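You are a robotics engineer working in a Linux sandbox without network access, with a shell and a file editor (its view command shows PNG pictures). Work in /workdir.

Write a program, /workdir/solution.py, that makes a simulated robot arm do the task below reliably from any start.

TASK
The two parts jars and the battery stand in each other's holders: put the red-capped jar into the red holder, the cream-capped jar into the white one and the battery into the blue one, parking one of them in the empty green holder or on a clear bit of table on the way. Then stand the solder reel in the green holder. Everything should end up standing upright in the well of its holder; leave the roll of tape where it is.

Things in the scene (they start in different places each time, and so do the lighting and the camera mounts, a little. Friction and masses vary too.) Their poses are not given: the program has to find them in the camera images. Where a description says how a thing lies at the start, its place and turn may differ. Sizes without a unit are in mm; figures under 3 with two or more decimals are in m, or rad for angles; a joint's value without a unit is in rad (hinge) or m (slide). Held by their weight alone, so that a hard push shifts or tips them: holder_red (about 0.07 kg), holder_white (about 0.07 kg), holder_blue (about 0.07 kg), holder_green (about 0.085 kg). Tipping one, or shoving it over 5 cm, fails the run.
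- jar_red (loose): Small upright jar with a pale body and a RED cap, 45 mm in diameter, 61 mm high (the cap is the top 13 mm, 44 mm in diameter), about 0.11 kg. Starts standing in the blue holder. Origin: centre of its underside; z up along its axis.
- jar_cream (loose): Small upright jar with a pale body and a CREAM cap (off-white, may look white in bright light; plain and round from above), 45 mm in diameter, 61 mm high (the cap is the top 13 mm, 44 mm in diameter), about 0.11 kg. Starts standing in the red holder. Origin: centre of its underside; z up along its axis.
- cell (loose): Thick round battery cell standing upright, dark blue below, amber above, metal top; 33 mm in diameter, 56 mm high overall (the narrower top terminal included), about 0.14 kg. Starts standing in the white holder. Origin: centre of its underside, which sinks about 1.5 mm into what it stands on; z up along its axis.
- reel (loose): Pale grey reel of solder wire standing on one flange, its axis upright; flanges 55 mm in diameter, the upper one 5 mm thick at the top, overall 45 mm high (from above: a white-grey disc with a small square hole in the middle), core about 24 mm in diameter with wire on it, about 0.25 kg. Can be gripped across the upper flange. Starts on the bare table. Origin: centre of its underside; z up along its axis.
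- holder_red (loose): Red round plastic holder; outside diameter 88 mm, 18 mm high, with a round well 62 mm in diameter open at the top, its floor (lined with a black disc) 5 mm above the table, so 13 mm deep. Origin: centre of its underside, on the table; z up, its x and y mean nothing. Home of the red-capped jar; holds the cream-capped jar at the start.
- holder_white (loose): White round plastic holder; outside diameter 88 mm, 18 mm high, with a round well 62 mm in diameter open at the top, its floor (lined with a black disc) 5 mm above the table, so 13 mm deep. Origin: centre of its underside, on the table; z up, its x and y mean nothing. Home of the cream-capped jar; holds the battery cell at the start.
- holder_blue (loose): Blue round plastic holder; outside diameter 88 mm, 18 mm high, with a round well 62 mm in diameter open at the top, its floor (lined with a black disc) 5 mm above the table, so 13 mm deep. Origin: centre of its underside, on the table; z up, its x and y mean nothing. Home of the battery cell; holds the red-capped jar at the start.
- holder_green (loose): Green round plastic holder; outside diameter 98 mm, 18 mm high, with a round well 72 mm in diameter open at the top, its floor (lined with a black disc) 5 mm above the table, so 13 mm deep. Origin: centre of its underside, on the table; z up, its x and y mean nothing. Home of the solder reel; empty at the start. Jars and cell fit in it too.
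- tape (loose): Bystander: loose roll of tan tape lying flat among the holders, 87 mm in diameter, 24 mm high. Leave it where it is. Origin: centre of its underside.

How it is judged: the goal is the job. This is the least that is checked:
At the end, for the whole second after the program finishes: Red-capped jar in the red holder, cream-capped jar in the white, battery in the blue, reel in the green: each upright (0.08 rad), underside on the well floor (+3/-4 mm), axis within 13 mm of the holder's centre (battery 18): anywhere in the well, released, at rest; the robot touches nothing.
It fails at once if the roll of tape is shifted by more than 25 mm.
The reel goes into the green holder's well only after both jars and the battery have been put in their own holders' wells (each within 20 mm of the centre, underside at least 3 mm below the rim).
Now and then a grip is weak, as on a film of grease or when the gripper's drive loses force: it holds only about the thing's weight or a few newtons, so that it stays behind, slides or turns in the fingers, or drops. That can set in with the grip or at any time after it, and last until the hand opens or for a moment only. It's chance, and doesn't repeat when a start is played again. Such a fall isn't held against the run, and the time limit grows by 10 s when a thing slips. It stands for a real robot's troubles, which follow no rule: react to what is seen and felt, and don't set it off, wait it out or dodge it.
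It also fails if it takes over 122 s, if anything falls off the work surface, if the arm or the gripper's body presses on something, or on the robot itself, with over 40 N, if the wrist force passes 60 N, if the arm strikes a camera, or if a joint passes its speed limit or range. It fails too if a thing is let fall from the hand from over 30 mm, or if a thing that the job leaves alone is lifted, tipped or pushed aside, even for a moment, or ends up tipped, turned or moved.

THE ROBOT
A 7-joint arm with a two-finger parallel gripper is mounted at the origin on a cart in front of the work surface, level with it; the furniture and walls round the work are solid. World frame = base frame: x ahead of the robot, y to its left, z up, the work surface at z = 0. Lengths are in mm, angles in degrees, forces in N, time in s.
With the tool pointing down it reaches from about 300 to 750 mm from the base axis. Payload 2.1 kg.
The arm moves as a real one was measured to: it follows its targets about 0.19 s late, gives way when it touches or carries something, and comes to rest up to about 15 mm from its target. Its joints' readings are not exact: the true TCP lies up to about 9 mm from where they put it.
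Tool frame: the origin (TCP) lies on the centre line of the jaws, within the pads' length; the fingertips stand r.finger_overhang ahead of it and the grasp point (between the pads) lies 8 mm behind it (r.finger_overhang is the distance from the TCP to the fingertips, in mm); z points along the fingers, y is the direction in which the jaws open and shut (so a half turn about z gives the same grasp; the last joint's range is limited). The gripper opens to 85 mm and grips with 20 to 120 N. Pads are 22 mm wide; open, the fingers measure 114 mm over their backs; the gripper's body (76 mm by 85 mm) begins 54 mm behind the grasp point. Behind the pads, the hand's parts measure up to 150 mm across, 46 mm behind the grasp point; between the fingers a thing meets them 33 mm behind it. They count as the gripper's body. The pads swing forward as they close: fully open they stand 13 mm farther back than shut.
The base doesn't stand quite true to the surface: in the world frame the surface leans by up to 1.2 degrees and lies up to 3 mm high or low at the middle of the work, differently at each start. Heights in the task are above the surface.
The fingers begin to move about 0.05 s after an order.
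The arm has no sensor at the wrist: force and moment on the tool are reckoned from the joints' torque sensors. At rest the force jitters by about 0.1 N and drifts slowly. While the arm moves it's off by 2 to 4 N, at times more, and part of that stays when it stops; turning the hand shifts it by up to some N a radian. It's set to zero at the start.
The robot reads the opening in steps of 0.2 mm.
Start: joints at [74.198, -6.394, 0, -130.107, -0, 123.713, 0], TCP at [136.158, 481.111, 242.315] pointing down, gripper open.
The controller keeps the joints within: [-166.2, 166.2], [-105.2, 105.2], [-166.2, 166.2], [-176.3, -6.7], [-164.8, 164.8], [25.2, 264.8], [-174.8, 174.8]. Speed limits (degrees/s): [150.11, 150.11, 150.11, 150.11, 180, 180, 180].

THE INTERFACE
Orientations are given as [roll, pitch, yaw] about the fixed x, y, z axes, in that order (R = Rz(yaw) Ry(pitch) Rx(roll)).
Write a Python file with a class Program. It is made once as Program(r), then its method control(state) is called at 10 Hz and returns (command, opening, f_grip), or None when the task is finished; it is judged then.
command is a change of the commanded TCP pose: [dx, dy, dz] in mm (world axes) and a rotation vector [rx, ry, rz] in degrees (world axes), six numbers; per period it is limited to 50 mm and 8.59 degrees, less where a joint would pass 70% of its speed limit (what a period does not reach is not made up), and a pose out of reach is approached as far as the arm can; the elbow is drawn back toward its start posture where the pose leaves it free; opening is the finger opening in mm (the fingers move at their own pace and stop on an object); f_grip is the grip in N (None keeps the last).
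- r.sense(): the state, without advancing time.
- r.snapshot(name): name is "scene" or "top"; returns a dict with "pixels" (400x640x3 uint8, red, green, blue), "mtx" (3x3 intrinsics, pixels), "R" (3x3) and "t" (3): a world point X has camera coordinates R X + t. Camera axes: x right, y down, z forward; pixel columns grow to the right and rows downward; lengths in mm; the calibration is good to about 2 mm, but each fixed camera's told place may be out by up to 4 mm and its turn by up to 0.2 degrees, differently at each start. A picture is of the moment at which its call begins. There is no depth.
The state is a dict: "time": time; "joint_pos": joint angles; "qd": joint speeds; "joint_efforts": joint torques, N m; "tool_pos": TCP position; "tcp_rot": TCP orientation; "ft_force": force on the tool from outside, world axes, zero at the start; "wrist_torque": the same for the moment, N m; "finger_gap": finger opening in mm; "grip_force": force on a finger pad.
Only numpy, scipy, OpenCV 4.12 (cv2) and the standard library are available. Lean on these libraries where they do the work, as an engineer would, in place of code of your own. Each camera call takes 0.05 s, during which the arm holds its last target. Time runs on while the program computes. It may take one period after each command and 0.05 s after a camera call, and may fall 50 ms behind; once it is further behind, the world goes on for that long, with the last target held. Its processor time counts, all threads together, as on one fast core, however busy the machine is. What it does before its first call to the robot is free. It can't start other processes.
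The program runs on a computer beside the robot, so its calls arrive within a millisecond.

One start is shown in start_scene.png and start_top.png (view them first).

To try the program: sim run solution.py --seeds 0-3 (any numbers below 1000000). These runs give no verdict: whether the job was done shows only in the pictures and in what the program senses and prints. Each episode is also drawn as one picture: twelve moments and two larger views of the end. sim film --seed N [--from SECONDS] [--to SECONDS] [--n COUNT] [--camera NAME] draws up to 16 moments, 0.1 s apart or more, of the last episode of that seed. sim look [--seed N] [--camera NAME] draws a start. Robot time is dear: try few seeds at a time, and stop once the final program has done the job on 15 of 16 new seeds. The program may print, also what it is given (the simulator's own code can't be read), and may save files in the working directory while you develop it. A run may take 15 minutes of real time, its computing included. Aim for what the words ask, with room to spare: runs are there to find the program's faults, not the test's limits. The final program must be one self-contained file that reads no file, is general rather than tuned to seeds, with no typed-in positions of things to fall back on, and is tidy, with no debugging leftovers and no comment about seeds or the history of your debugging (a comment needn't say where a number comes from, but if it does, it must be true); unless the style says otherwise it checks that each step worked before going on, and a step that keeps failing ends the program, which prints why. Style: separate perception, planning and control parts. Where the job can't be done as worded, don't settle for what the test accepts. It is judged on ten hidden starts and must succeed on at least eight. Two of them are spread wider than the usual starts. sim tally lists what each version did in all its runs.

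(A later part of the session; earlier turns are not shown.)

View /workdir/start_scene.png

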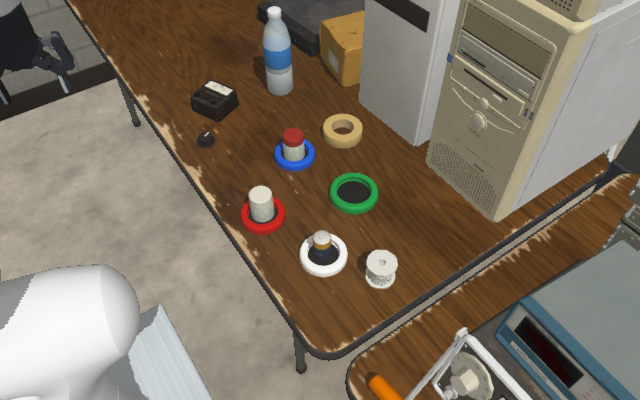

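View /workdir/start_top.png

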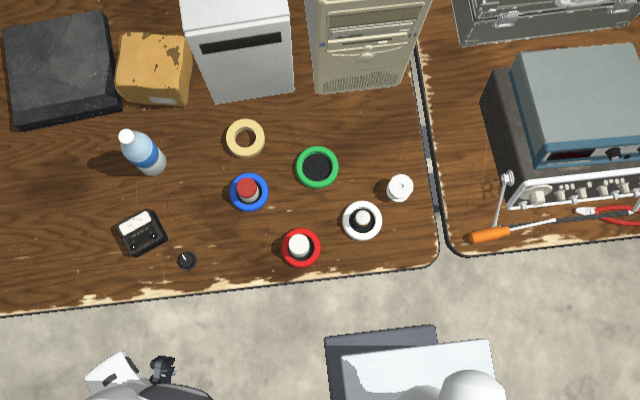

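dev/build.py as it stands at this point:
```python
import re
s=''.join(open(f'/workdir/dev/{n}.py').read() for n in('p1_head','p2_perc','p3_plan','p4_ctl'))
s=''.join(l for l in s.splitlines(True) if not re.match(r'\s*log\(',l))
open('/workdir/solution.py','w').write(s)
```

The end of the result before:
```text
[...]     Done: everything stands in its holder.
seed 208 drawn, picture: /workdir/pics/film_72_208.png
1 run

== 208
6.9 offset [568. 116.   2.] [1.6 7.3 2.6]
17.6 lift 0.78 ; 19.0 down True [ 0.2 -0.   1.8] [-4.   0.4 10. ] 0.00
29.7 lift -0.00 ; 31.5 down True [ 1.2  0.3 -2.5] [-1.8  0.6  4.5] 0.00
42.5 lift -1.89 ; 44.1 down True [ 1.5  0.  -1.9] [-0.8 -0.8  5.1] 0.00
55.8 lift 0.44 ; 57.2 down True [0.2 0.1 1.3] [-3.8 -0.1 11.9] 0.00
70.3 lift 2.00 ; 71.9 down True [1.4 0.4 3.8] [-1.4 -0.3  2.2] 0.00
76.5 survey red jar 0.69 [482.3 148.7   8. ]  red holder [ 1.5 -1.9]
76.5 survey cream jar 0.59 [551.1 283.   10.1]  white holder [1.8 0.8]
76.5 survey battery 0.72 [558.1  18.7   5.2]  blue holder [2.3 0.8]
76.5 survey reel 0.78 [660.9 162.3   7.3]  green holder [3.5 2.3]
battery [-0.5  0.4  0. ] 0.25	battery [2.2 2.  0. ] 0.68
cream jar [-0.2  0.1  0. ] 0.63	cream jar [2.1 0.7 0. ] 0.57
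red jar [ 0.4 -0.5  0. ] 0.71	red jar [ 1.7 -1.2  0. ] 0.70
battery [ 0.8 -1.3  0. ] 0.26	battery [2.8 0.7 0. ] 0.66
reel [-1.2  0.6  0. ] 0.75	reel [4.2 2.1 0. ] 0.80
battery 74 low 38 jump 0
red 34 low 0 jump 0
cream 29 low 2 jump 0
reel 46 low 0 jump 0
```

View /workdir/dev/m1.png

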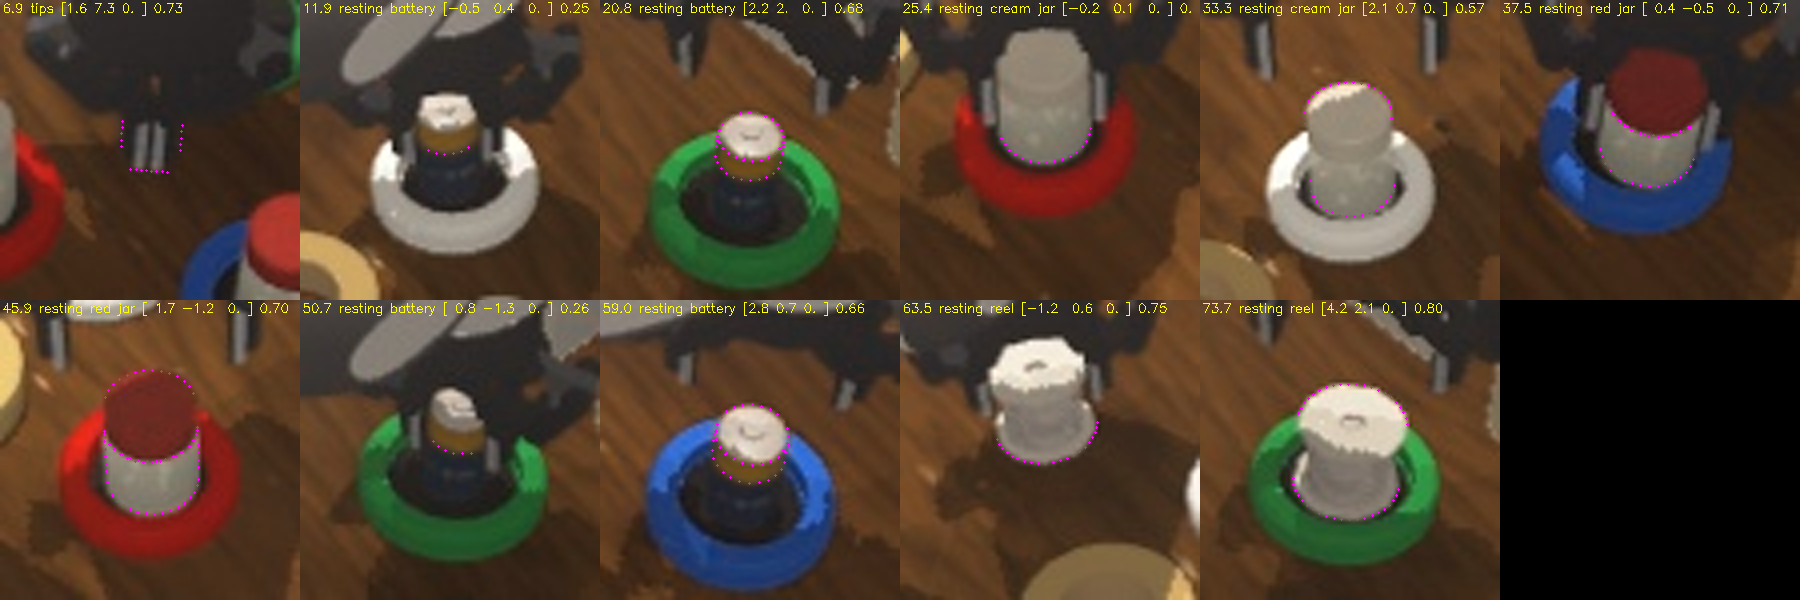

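```bash
cd /workdir && python3 dev/build.py && python3 -m pyflakes solution.py 2>/dev/null; diff dev/solution_prev.py solution.py; grep -n "log(" solution.py; md5sum solution.py; sim run solution.py --seeds 300-305 | sed 's/(forces smoothed.*limit)//'
```

```text
163a164
>         """Which points lie within the hand, as far as it blocks a camera's sight."""
169c170
<         body = (behind > 68) & (np.hypot(x, y) < 44)
---
>         body = (behind > 90) & (np.hypot(x, y) < 40)
623c624,625
<         return seen.base - thing.base if score > MIN_SCORE else None
---
>         underground = seen.base[2] < self.stood(thing.name, thing.base).base[2] - 5
>         return seen.base - thing.base if score > MIN_SCORE and not underground else None
653a656
> HAND_ROOM = 40.0                # kept between hand and clutter at a spot that can be freely chosen
659c662
<                        [0, 0, -195, 48], [44, 44, -200, 32], [0, 0, -280, 54], [0, 0, -325, 52]], float)
---
>                        [0, 0, -195, 48], [44, 44, -200, 38], [0, 0, -280, 54], [0, 0, -325, 52]], float)
825,826c828,832
<     def clear_spot(self, near, wanted, name=None):
<         """A bare bit of table with `wanted` room all round, close to `near` if there is a choice."""
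---
>     def clear_spot(self, near, wanted, name=None, rot=None, hand_room=HAND_ROOM):
>         """A bare bit of table with `wanted` room all round, close to `near` if there is a choice.
> 
>         Given the hand's posture, it also leaves room for the hand and wrist above it.
>         """
832a839,840
>         if rot is not None:
>             cost += 12 * np.maximum(hand_room - self.clutter_room(ball_centres(grid, rot)), 0)
839c847
<             spot = self.clear_spot(load.base, load.shape.radius + 18, load.name)
---
>             spot = self.clear_spot(load.base, load.shape.radius + 18, load.name, rot)
843c851
<     def touch_pose(self):
---
>     def touch_pose(self, hand_room):
845c853,854
<         spot = self.clear_spot(self.middle(), 60)
---
>         middle, eye = self.middle(), self.world.scene_eye
>         spot = self.clear_spot(middle, 60, rot=posture(azimuth(middle - eye), 0), hand_room=hand_room)
847c856
<         rots = posture(azimuth(spot - self.world.scene_eye) + turns, 0)
---
>         rots = posture(azimuth(spot - eye) + turns, 0)
849c858
<         return spot, rots[(np.minimum(room, 30) - np.abs(turns) / 5).argmax()]
---
>         return spot, rots[(np.minimum(room, HAND_ROOM) - np.abs(turns) / 5).argmax()]
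863a873
> GIVE_WAY = 6.0                  # how far the hand backs off from a bump
921,924d930
<     def halt(self):
<         """Make the present pose the goal."""
<         self.tip, self.rot = self.hand.tip, self.hand.rot
< 
926c932
<         """Run a motion, but stop if the hand runs into something."""
---
>         """Run a motion, but stop and give way if the hand runs into something."""
930,931c936,938
<             if np.linalg.norm(self.force - before) > BUMP_FORCE:
<                 self.halt()
---
>             push = self.force - before
>             if np.linalg.norm(push) > BUMP_FORCE and np.linalg.norm(self.force) > np.linalg.norm(before):
>                 self.tip, self.rot = self.hand.tip + GIVE_WAY * unit(push), self.hand.rot
1115c1122
<         yield from self.locate_hand()
---
>         yield from self.calibrate()
1156c1163,1174
<     def locate_hand(self):
---
>     def calibrate(self):
>         """Locate the hand; after a mishap, try again further from the clutter."""
>         for attempt in (1, 2, 3):
>             try:
>                 yield from self.locate_hand(*self.planner.touch_pose(attempt * HAND_ROOM))
>                 return
>             except Mishap as mishap:
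>                 print(f"{self.arm.state['time']:.1f} s: {mishap}; backing off.")
>                 yield from self.rise()
>         raise Failure("the table cannot be touched")
> 
>     def locate_hand(self, spot, rot):
1159d1176
<         spot, rot = self.planner.touch_pose()
1163,1164c1180,1182
<         if not (yield from arm.feel_down(spot[2] - 25, spot[2] + 20)):
<             raise Failure("the table is not where the cameras show it")
---
>         touched = yield from arm.feel_down(spot[2] - 25, spot[2] + 20)
>         if not touched or arm.hand.tip[2] > spot[2] + 18:
>             raise Mishap("the first contact is not where the cameras show the table")
f8be36de2b4c2eb7c3c88fa7a5d77fbf  solution.py
seed 300: ran (75.85 s, 0.9 s of it while the program computed)
  peaks : {'wrist_N': 7.18, 'joint_speed': 0.24}
  printed:
    Done: everything stands in its holder.
seed 301: ran (78.78 s, 0.88 s of it while the program computed)
  peaks : {'wrist_N': 8.0, 'joint_speed': 0.32}
  printed:
    Done: everything stands in its holder.
seed 302: ran (75.7 s, 1.1 s of it while the program computed)
  peaks : {'wrist_N': 7.92, 'joint_speed': 0.33}
  printed:
    Done: everything stands in its holder.
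seed 303: ran (73.49 s, 0.84 s of it while the program computed)
  peaks : {'wrist_N': 9.33, 'joint_speed': 0.25}
  printed:
    Done: everything stands in its holder.
seed 304: ran (82.36 s, 0.91 s of it while the program computed)
  peaks : {'wrist_N': 8.59, 'joint_speed': 0.28}
  printed:
    Done: everything stands in its holder.
seed 305: ran (75.24 s, 0.94 s of it while the program computed)
  peaks : {'wrist_N': 7.46, 'joint_speed': 0.26}
  printed:
    Done: everything stands in its holder.
seed 300 drawn, picture: /workdir/pics/film_78_300.png
seed 301 drawn, picture: /workdir/pics/film_78_301.png
seed 302 drawn, picture: /workdir/pics/film_78_302.png
seed 303 drawn, picture: /workdir/pics/film_78_303.png
seed 304 drawn, picture: /workdir/pics/film_78_304.png
seed 305 drawn, picture: /workdir/pics/film_78_305.png
6 run
```

```bash
cd /workdir && sim run solution.py --seeds 306-310 | sed 's/(forces smoothed.*limit)//'
```

```text
seed 306: ran (75.19 s, 0.94 s of it while the program computed)
  peaks : {'wrist_N': 10.55, 'joint_speed': 0.37}
  printed:
    41.4 s: the grip on the red jar is slack; putting it down.
    Done: everything stands in its holder.
seed 307: ran (74.99 s, 1.04 s of it while the program computed)
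  peaks : {'wrist_N': 11.13, 'joint_speed': 0.35}
  printed:
    Done: everything stands in its holder.
seed 308: ran (82.65 s, 1.75 s of it while the program computed)
  peaks : {'wrist_N': 10.63, 'joint_speed': 0.37}
  printed:
    Done: everything stands in its holder.
seed 309: ran (89.76 s, 0.96 s of it while the program computed)
  peaks : {'wrist_N': 7.72, 'joint_speed': 0.23}
  printed:
    25.5 s: the grip on the cream jar is slack; putting it down.
    32.5 s: the grip on the cream jar is slack; putting it down.
    54.1 s: the grip on the red jar is slack; putting it down.
    Done: everything stands in its holder.
seed 310: ran (81.17 s, 0.97 s of it while the program computed)
  peaks : {'wrist_N': 10.96, 'joint_speed': 0.29}
  printed:
    10.3 s: the grip on the battery is slack; putting it down.
    Done: everything stands in its holder.
seed 306 drawn, picture: /workdir/pics/film_83_306.png
seed 307 drawn, picture: /workdir/pics/film_83_307.png
seed 308 drawn, picture: /workdir/pics/film_83_308.png
seed 309 drawn, picture: /workdir/pics/film_83_309.png
seed 310 drawn, picture: /workdir/pics/film_83_310.png
5 run
```

```bash
cd /workdir && sim run solution.py --seeds 311-315 | sed 's/(forces smoothed.*limit)//'; python3 - <<'E'
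import cv2,glob,numpy as np
for k,rg in enumerate((range(300,308),range(308,316))):
    T=[]
    for s in rg:
        f=sorted(glob.glob(f'pics/film_*_{s}.png'))[-1]; im=cv2.imread(f)
        a=im[675+60:1125-100,100:500]; b=im[675+90:1125-70,680:1120]
        t=np.hstack([a,b]); cv2.putText(t,str(s),(5,20),0,.7,(0,255,255),2); T.append(t)
    cv2.imwrite(f'dev/m{k}.png',np.vstack([np.hstack(T[i:i+2]) for i in range(0,8,2)]))
E
```

View /workdir/dev/m0.png

View /workdir/dev/m1.png

```text
seed 311: ran (76.18 s, 0.98 s of it while the program computed)
  peaks : {'wrist_N': 9.43, 'joint_speed': 0.3}
  printed:
    Done: everything stands in its holder.
seed 312: ran (79.52 s, 0.87 s of it while the program computed)
  peaks : {'wrist_N': 7.89, 'joint_speed': 0.29}
  printed:
    Done: everything stands in its holder.
seed 313: ran (78.12 s, 0.92 s of it while the program computed)
  peaks : {'wrist_N': 8.0, 'joint_speed': 0.27}
  printed:
    Done: everything stands in its holder.
seed 314: ran (91.5 s, 0.75 s of it while the program computed)
  peaks : {'wrist_N': 8.32, 'joint_speed': 0.36}
  printed:
    57.1 s: the grip on the battery is slack; putting it down.
    Done: everything stands in its holder.
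seed 315: ran (83.46 s, 0.76 s of it while the program computed)
  peaks : {'wrist_N': 8.98, 'joint_speed': 0.29}
  printed:
    38.1 s: the grip on the red jar is slack; putting it down.
    Done: everything stands in its holder.
seed 311 drawn, picture: /workdir/pics/film_88_311.png
seed 312 drawn, picture: /workdir/pics/film_88_312.png
seed 313 drawn, picture: /workdir/pics/film_88_313.png
seed 314 drawn, picture: /workdir/pics/film_88_314.png
seed 315 drawn, picture: /workdir/pics/film_88_315.png
5 run
```

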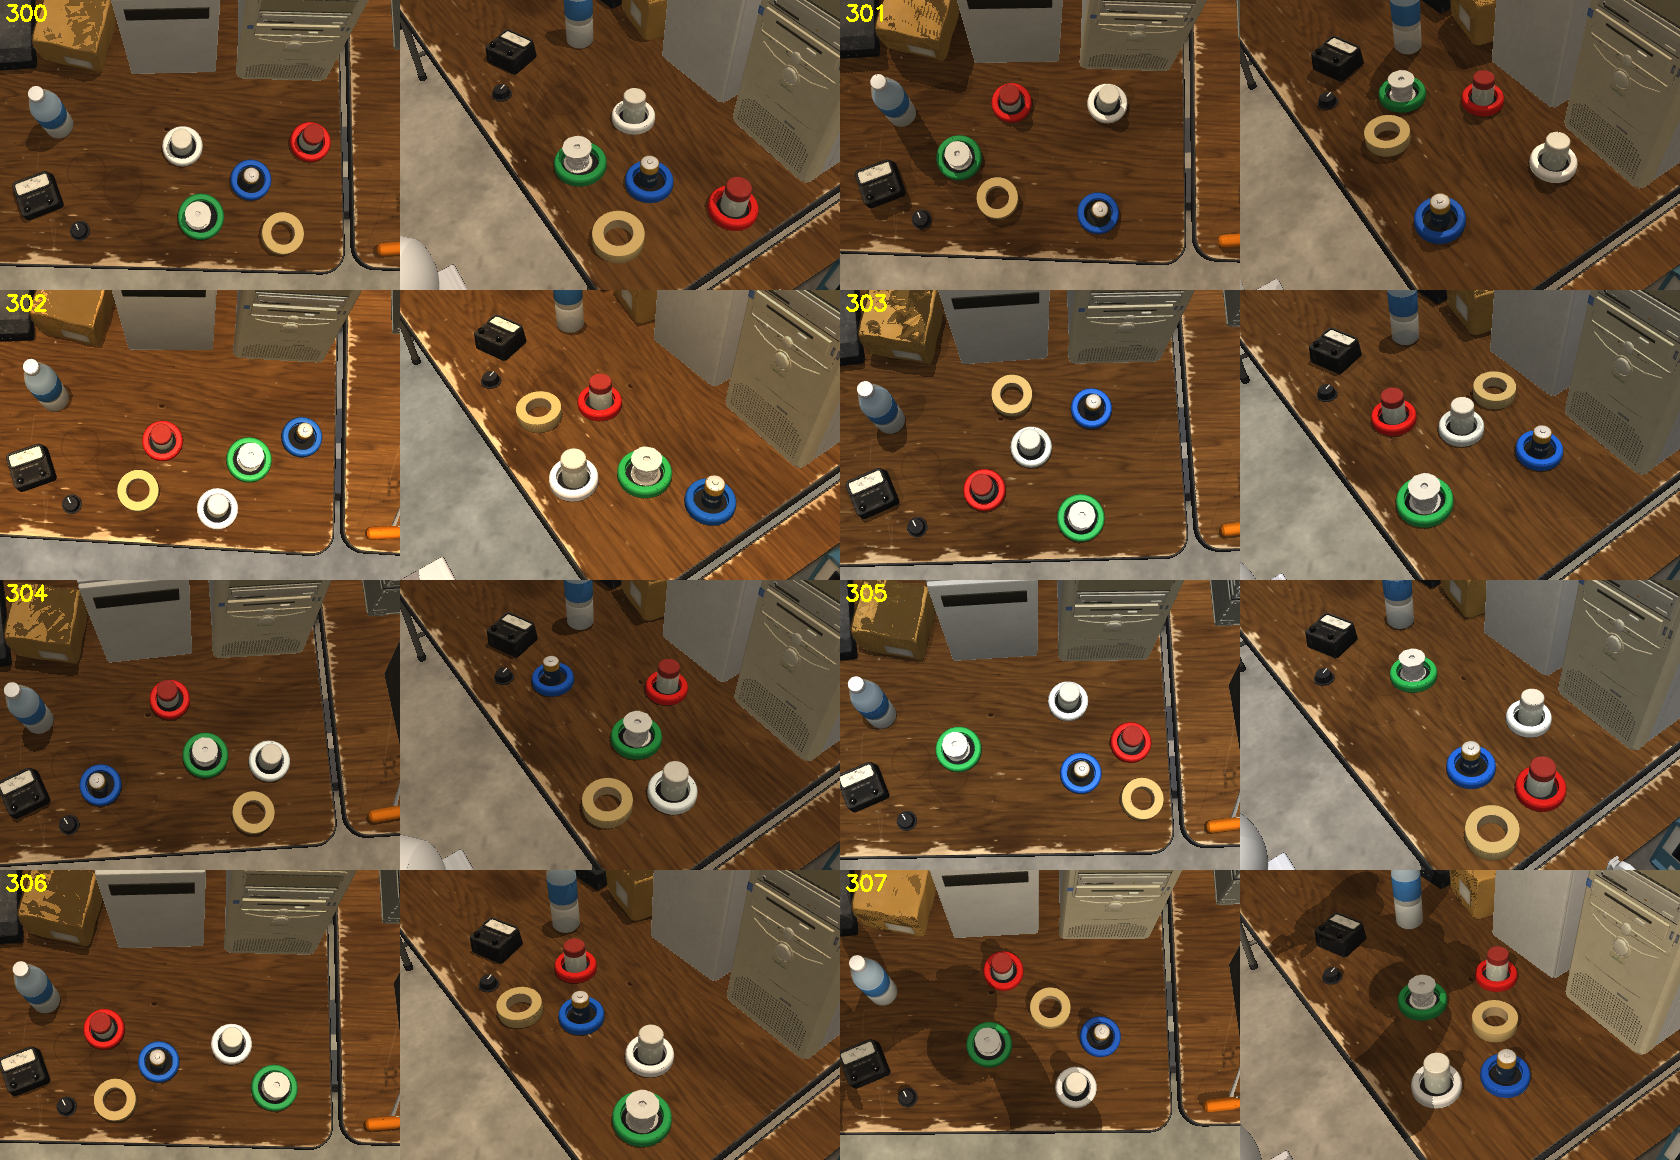

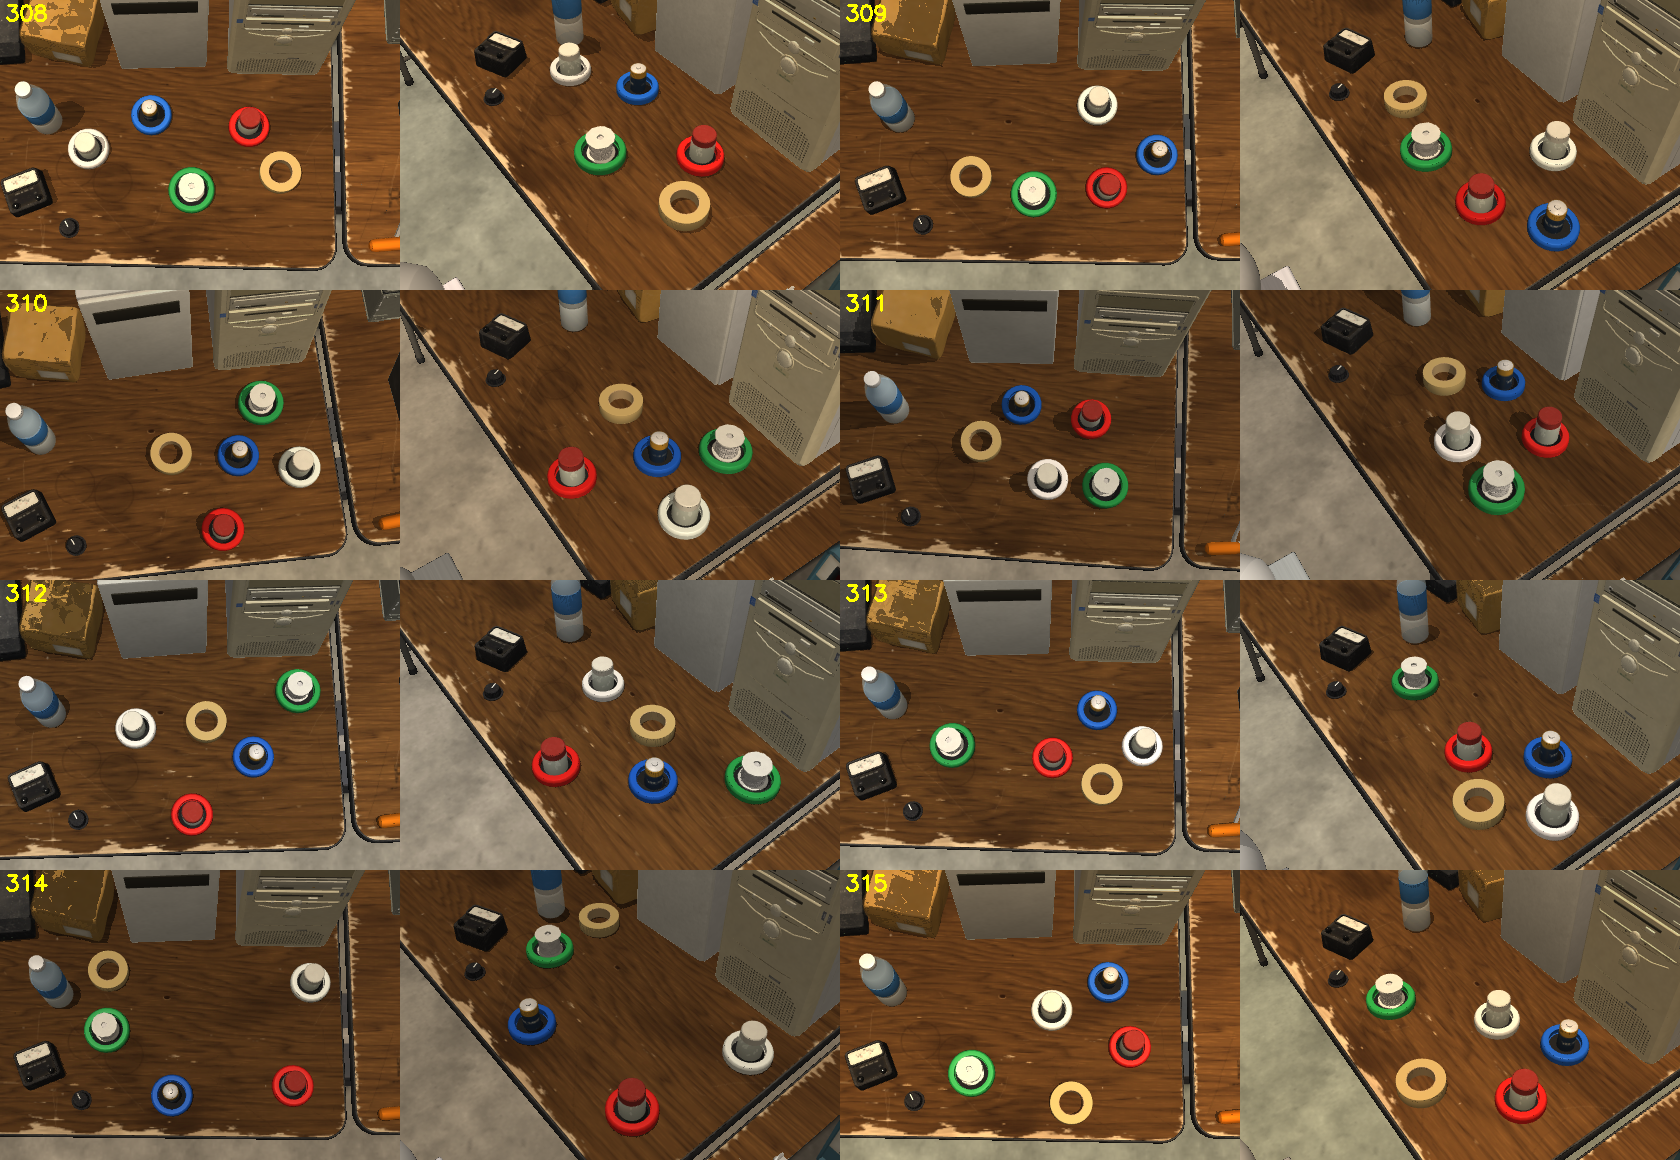

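```bash
cd /workdir && python3 - <<'E'
import cv2,glob,numpy as np
T=[]
for s in range(300,316):
    im=cv2.imread(sorted(glob.glob(f'pics/film_*_{s}.png'))[-1])
    a=im[0:225,0:300]; b=im[450:675,900:1200]
    ga,gb=(cv2.cvtColor(x,cv2.COLOR_BGR2GRAY) for x in(a,b))
    t=cv2.resize(np.dstack([gb,gb,ga])[45:195,50:250],None,fx=2,fy=2,interpolation=cv2.INTER_CUBIC); cv2.putText(t,str(s),(5,20),0,.6,(0,255,255),2); T.append(t)
cv2.imwrite('dev/m0.png',np.vstack([np.hstack(T[i:i+4]) for i in range(0,16,4)]))
E
md5sum solution.py; sim tally | tail -8; grep -niE "seed|debug|open\(|pickle" solution.py
```

View /workdir/dev/m0.png

```text
f8be36de2b4c2eb7c3c88fa7a5d77fbf  solution.py
version 8, dev/trial.py: 4 runs, on seeds 17-20; peak wrist force 22 N, highest fall 2 mm, largest shift of a thing to be left alone 0 mm
version 9, dev/trial.py: 3 runs, on seeds 18-20; peak wrist force 8 N, highest fall 1 mm, largest shift of a thing to be left alone 0 mm
version 10, dev/trial.py: 4 runs, on seeds 21-24; peak wrist force 27 N, highest fall 14 mm, largest shift of a thing to be left alone 0 mm
version 11, dev/trial.py: 6 runs, on seeds 100-105; peak wrist force 13 N, highest fall 0 mm, largest shift of a thing to be left alone 0 mm
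version 12, solution.py: 10 runs, on seeds 200-209; peak wrist force 17 N, highest fall 0 mm, largest shift of a thing to be left alone 0 mm
version 13, dev/trial.py: 1 runs, on seeds 208; peak wrist force 20 N, highest fall 0 mm, largest shift of a thing to be left alone 0 mm
version 14, dev/trial.py: 1 runs, on seeds 208; peak wrist force 8 N, highest fall 0 mm, largest shift of a thing to be left alone 0 mm
version 15, solution.py as it stands: 16 runs, on seeds 300-315; peak wrist force 11 N, highest fall 0 mm, largest shift of a thing to be left alone 0 mm
```

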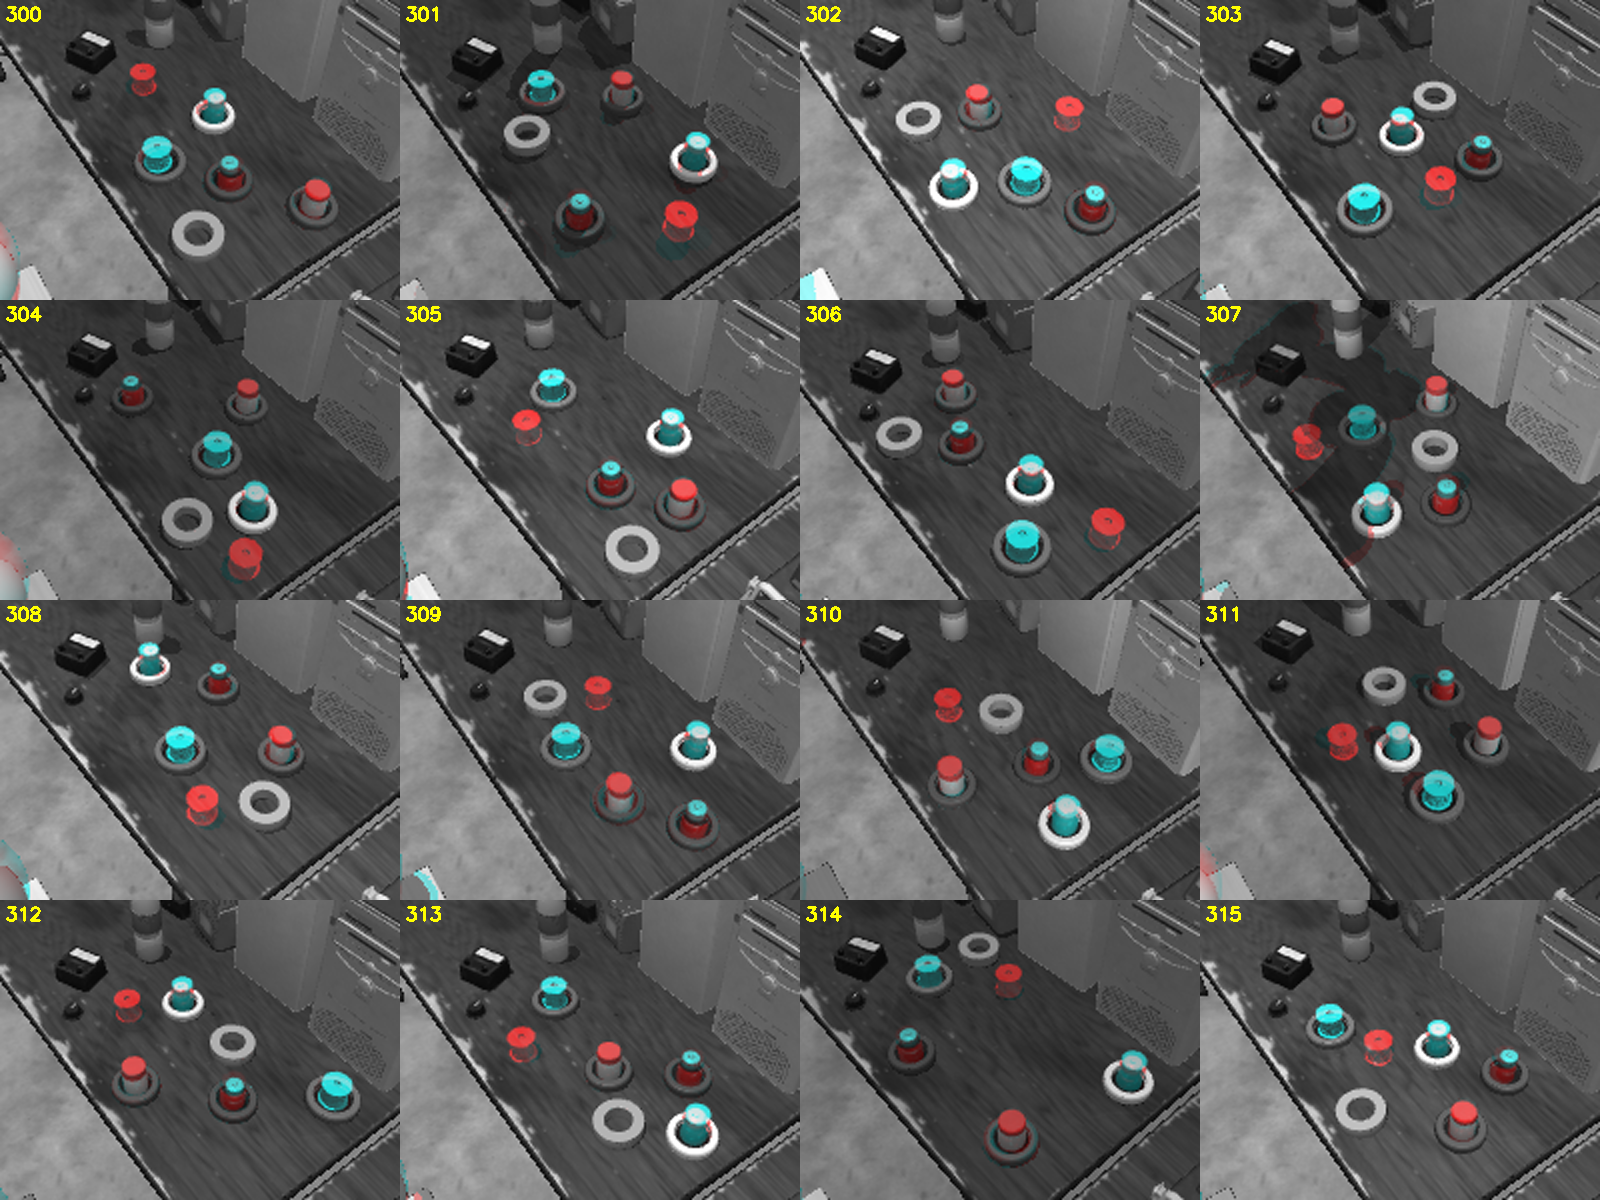

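```bash
cd /workdir && sim tally
```

```text
versions 1-3: 26 runs
version 4, dev/trial.py: 1 runs, on seeds 0; peak wrist force 8 N, highest fall 0 mm, largest shift of a thing to be left alone 0 mm
version 5, dev/trial.py: 4 runs, on seeds 1-4; peak wrist force 12 N, highest fall 0 mm, largest shift of a thing to be left alone 0 mm
version 6, dev/trial.py: 6 runs, on seeds 5-10; peak wrist force 23 N, highest fall 4 mm, largest shift of a thing to be left alone 0 mm
version 7, dev/trial.py: 6 runs, on seeds 11-16; peak wrist force 13 N, highest fall 0 mm, largest shift of a thing to be left alone 0 mm
version 8, dev/trial.py: 4 runs, on seeds 17-20; peak wrist force 22 N, highest fall 2 mm, largest shift of a thing to be left alone 0 mm
version 9, dev/trial.py: 3 runs, on seeds 18-20; peak wrist force 8 N, highest fall 1 mm, largest shift of a thing to be left alone 0 mm
version 10, dev/trial.py: 4 runs, on seeds 21-24; peak wrist force 27 N, highest fall 14 mm, largest shift of a thing to be left alone 0 mm
version 11, dev/trial.py: 6 runs, on seeds 100-105; peak wrist force 13 N, highest fall 0 mm, largest shift of a thing to be left alone 0 mm
version 12, solution.py: 10 runs, on seeds 200-209; peak wrist force 17 N, highest fall 0 mm, largest shift of a thing to be left alone 0 mm
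version 13, dev/trial.py: 1 runs, on seeds 208; peak wrist force 20 N, highest fall 0 mm, largest shift of a thing to be left alone 0 mm
version 14, dev/trial.py: 1 runs, on seeds 208; peak wrist force 8 N, highest fall 0 mm, largest shift of a thing to be left alone 0 mm
version 15, solution.py as it stands: 16 runs, on seeds 300-315; peak wrist force 11 N, highest fall 0 mm, largest shift of a thing to be left alone 0 mm
```

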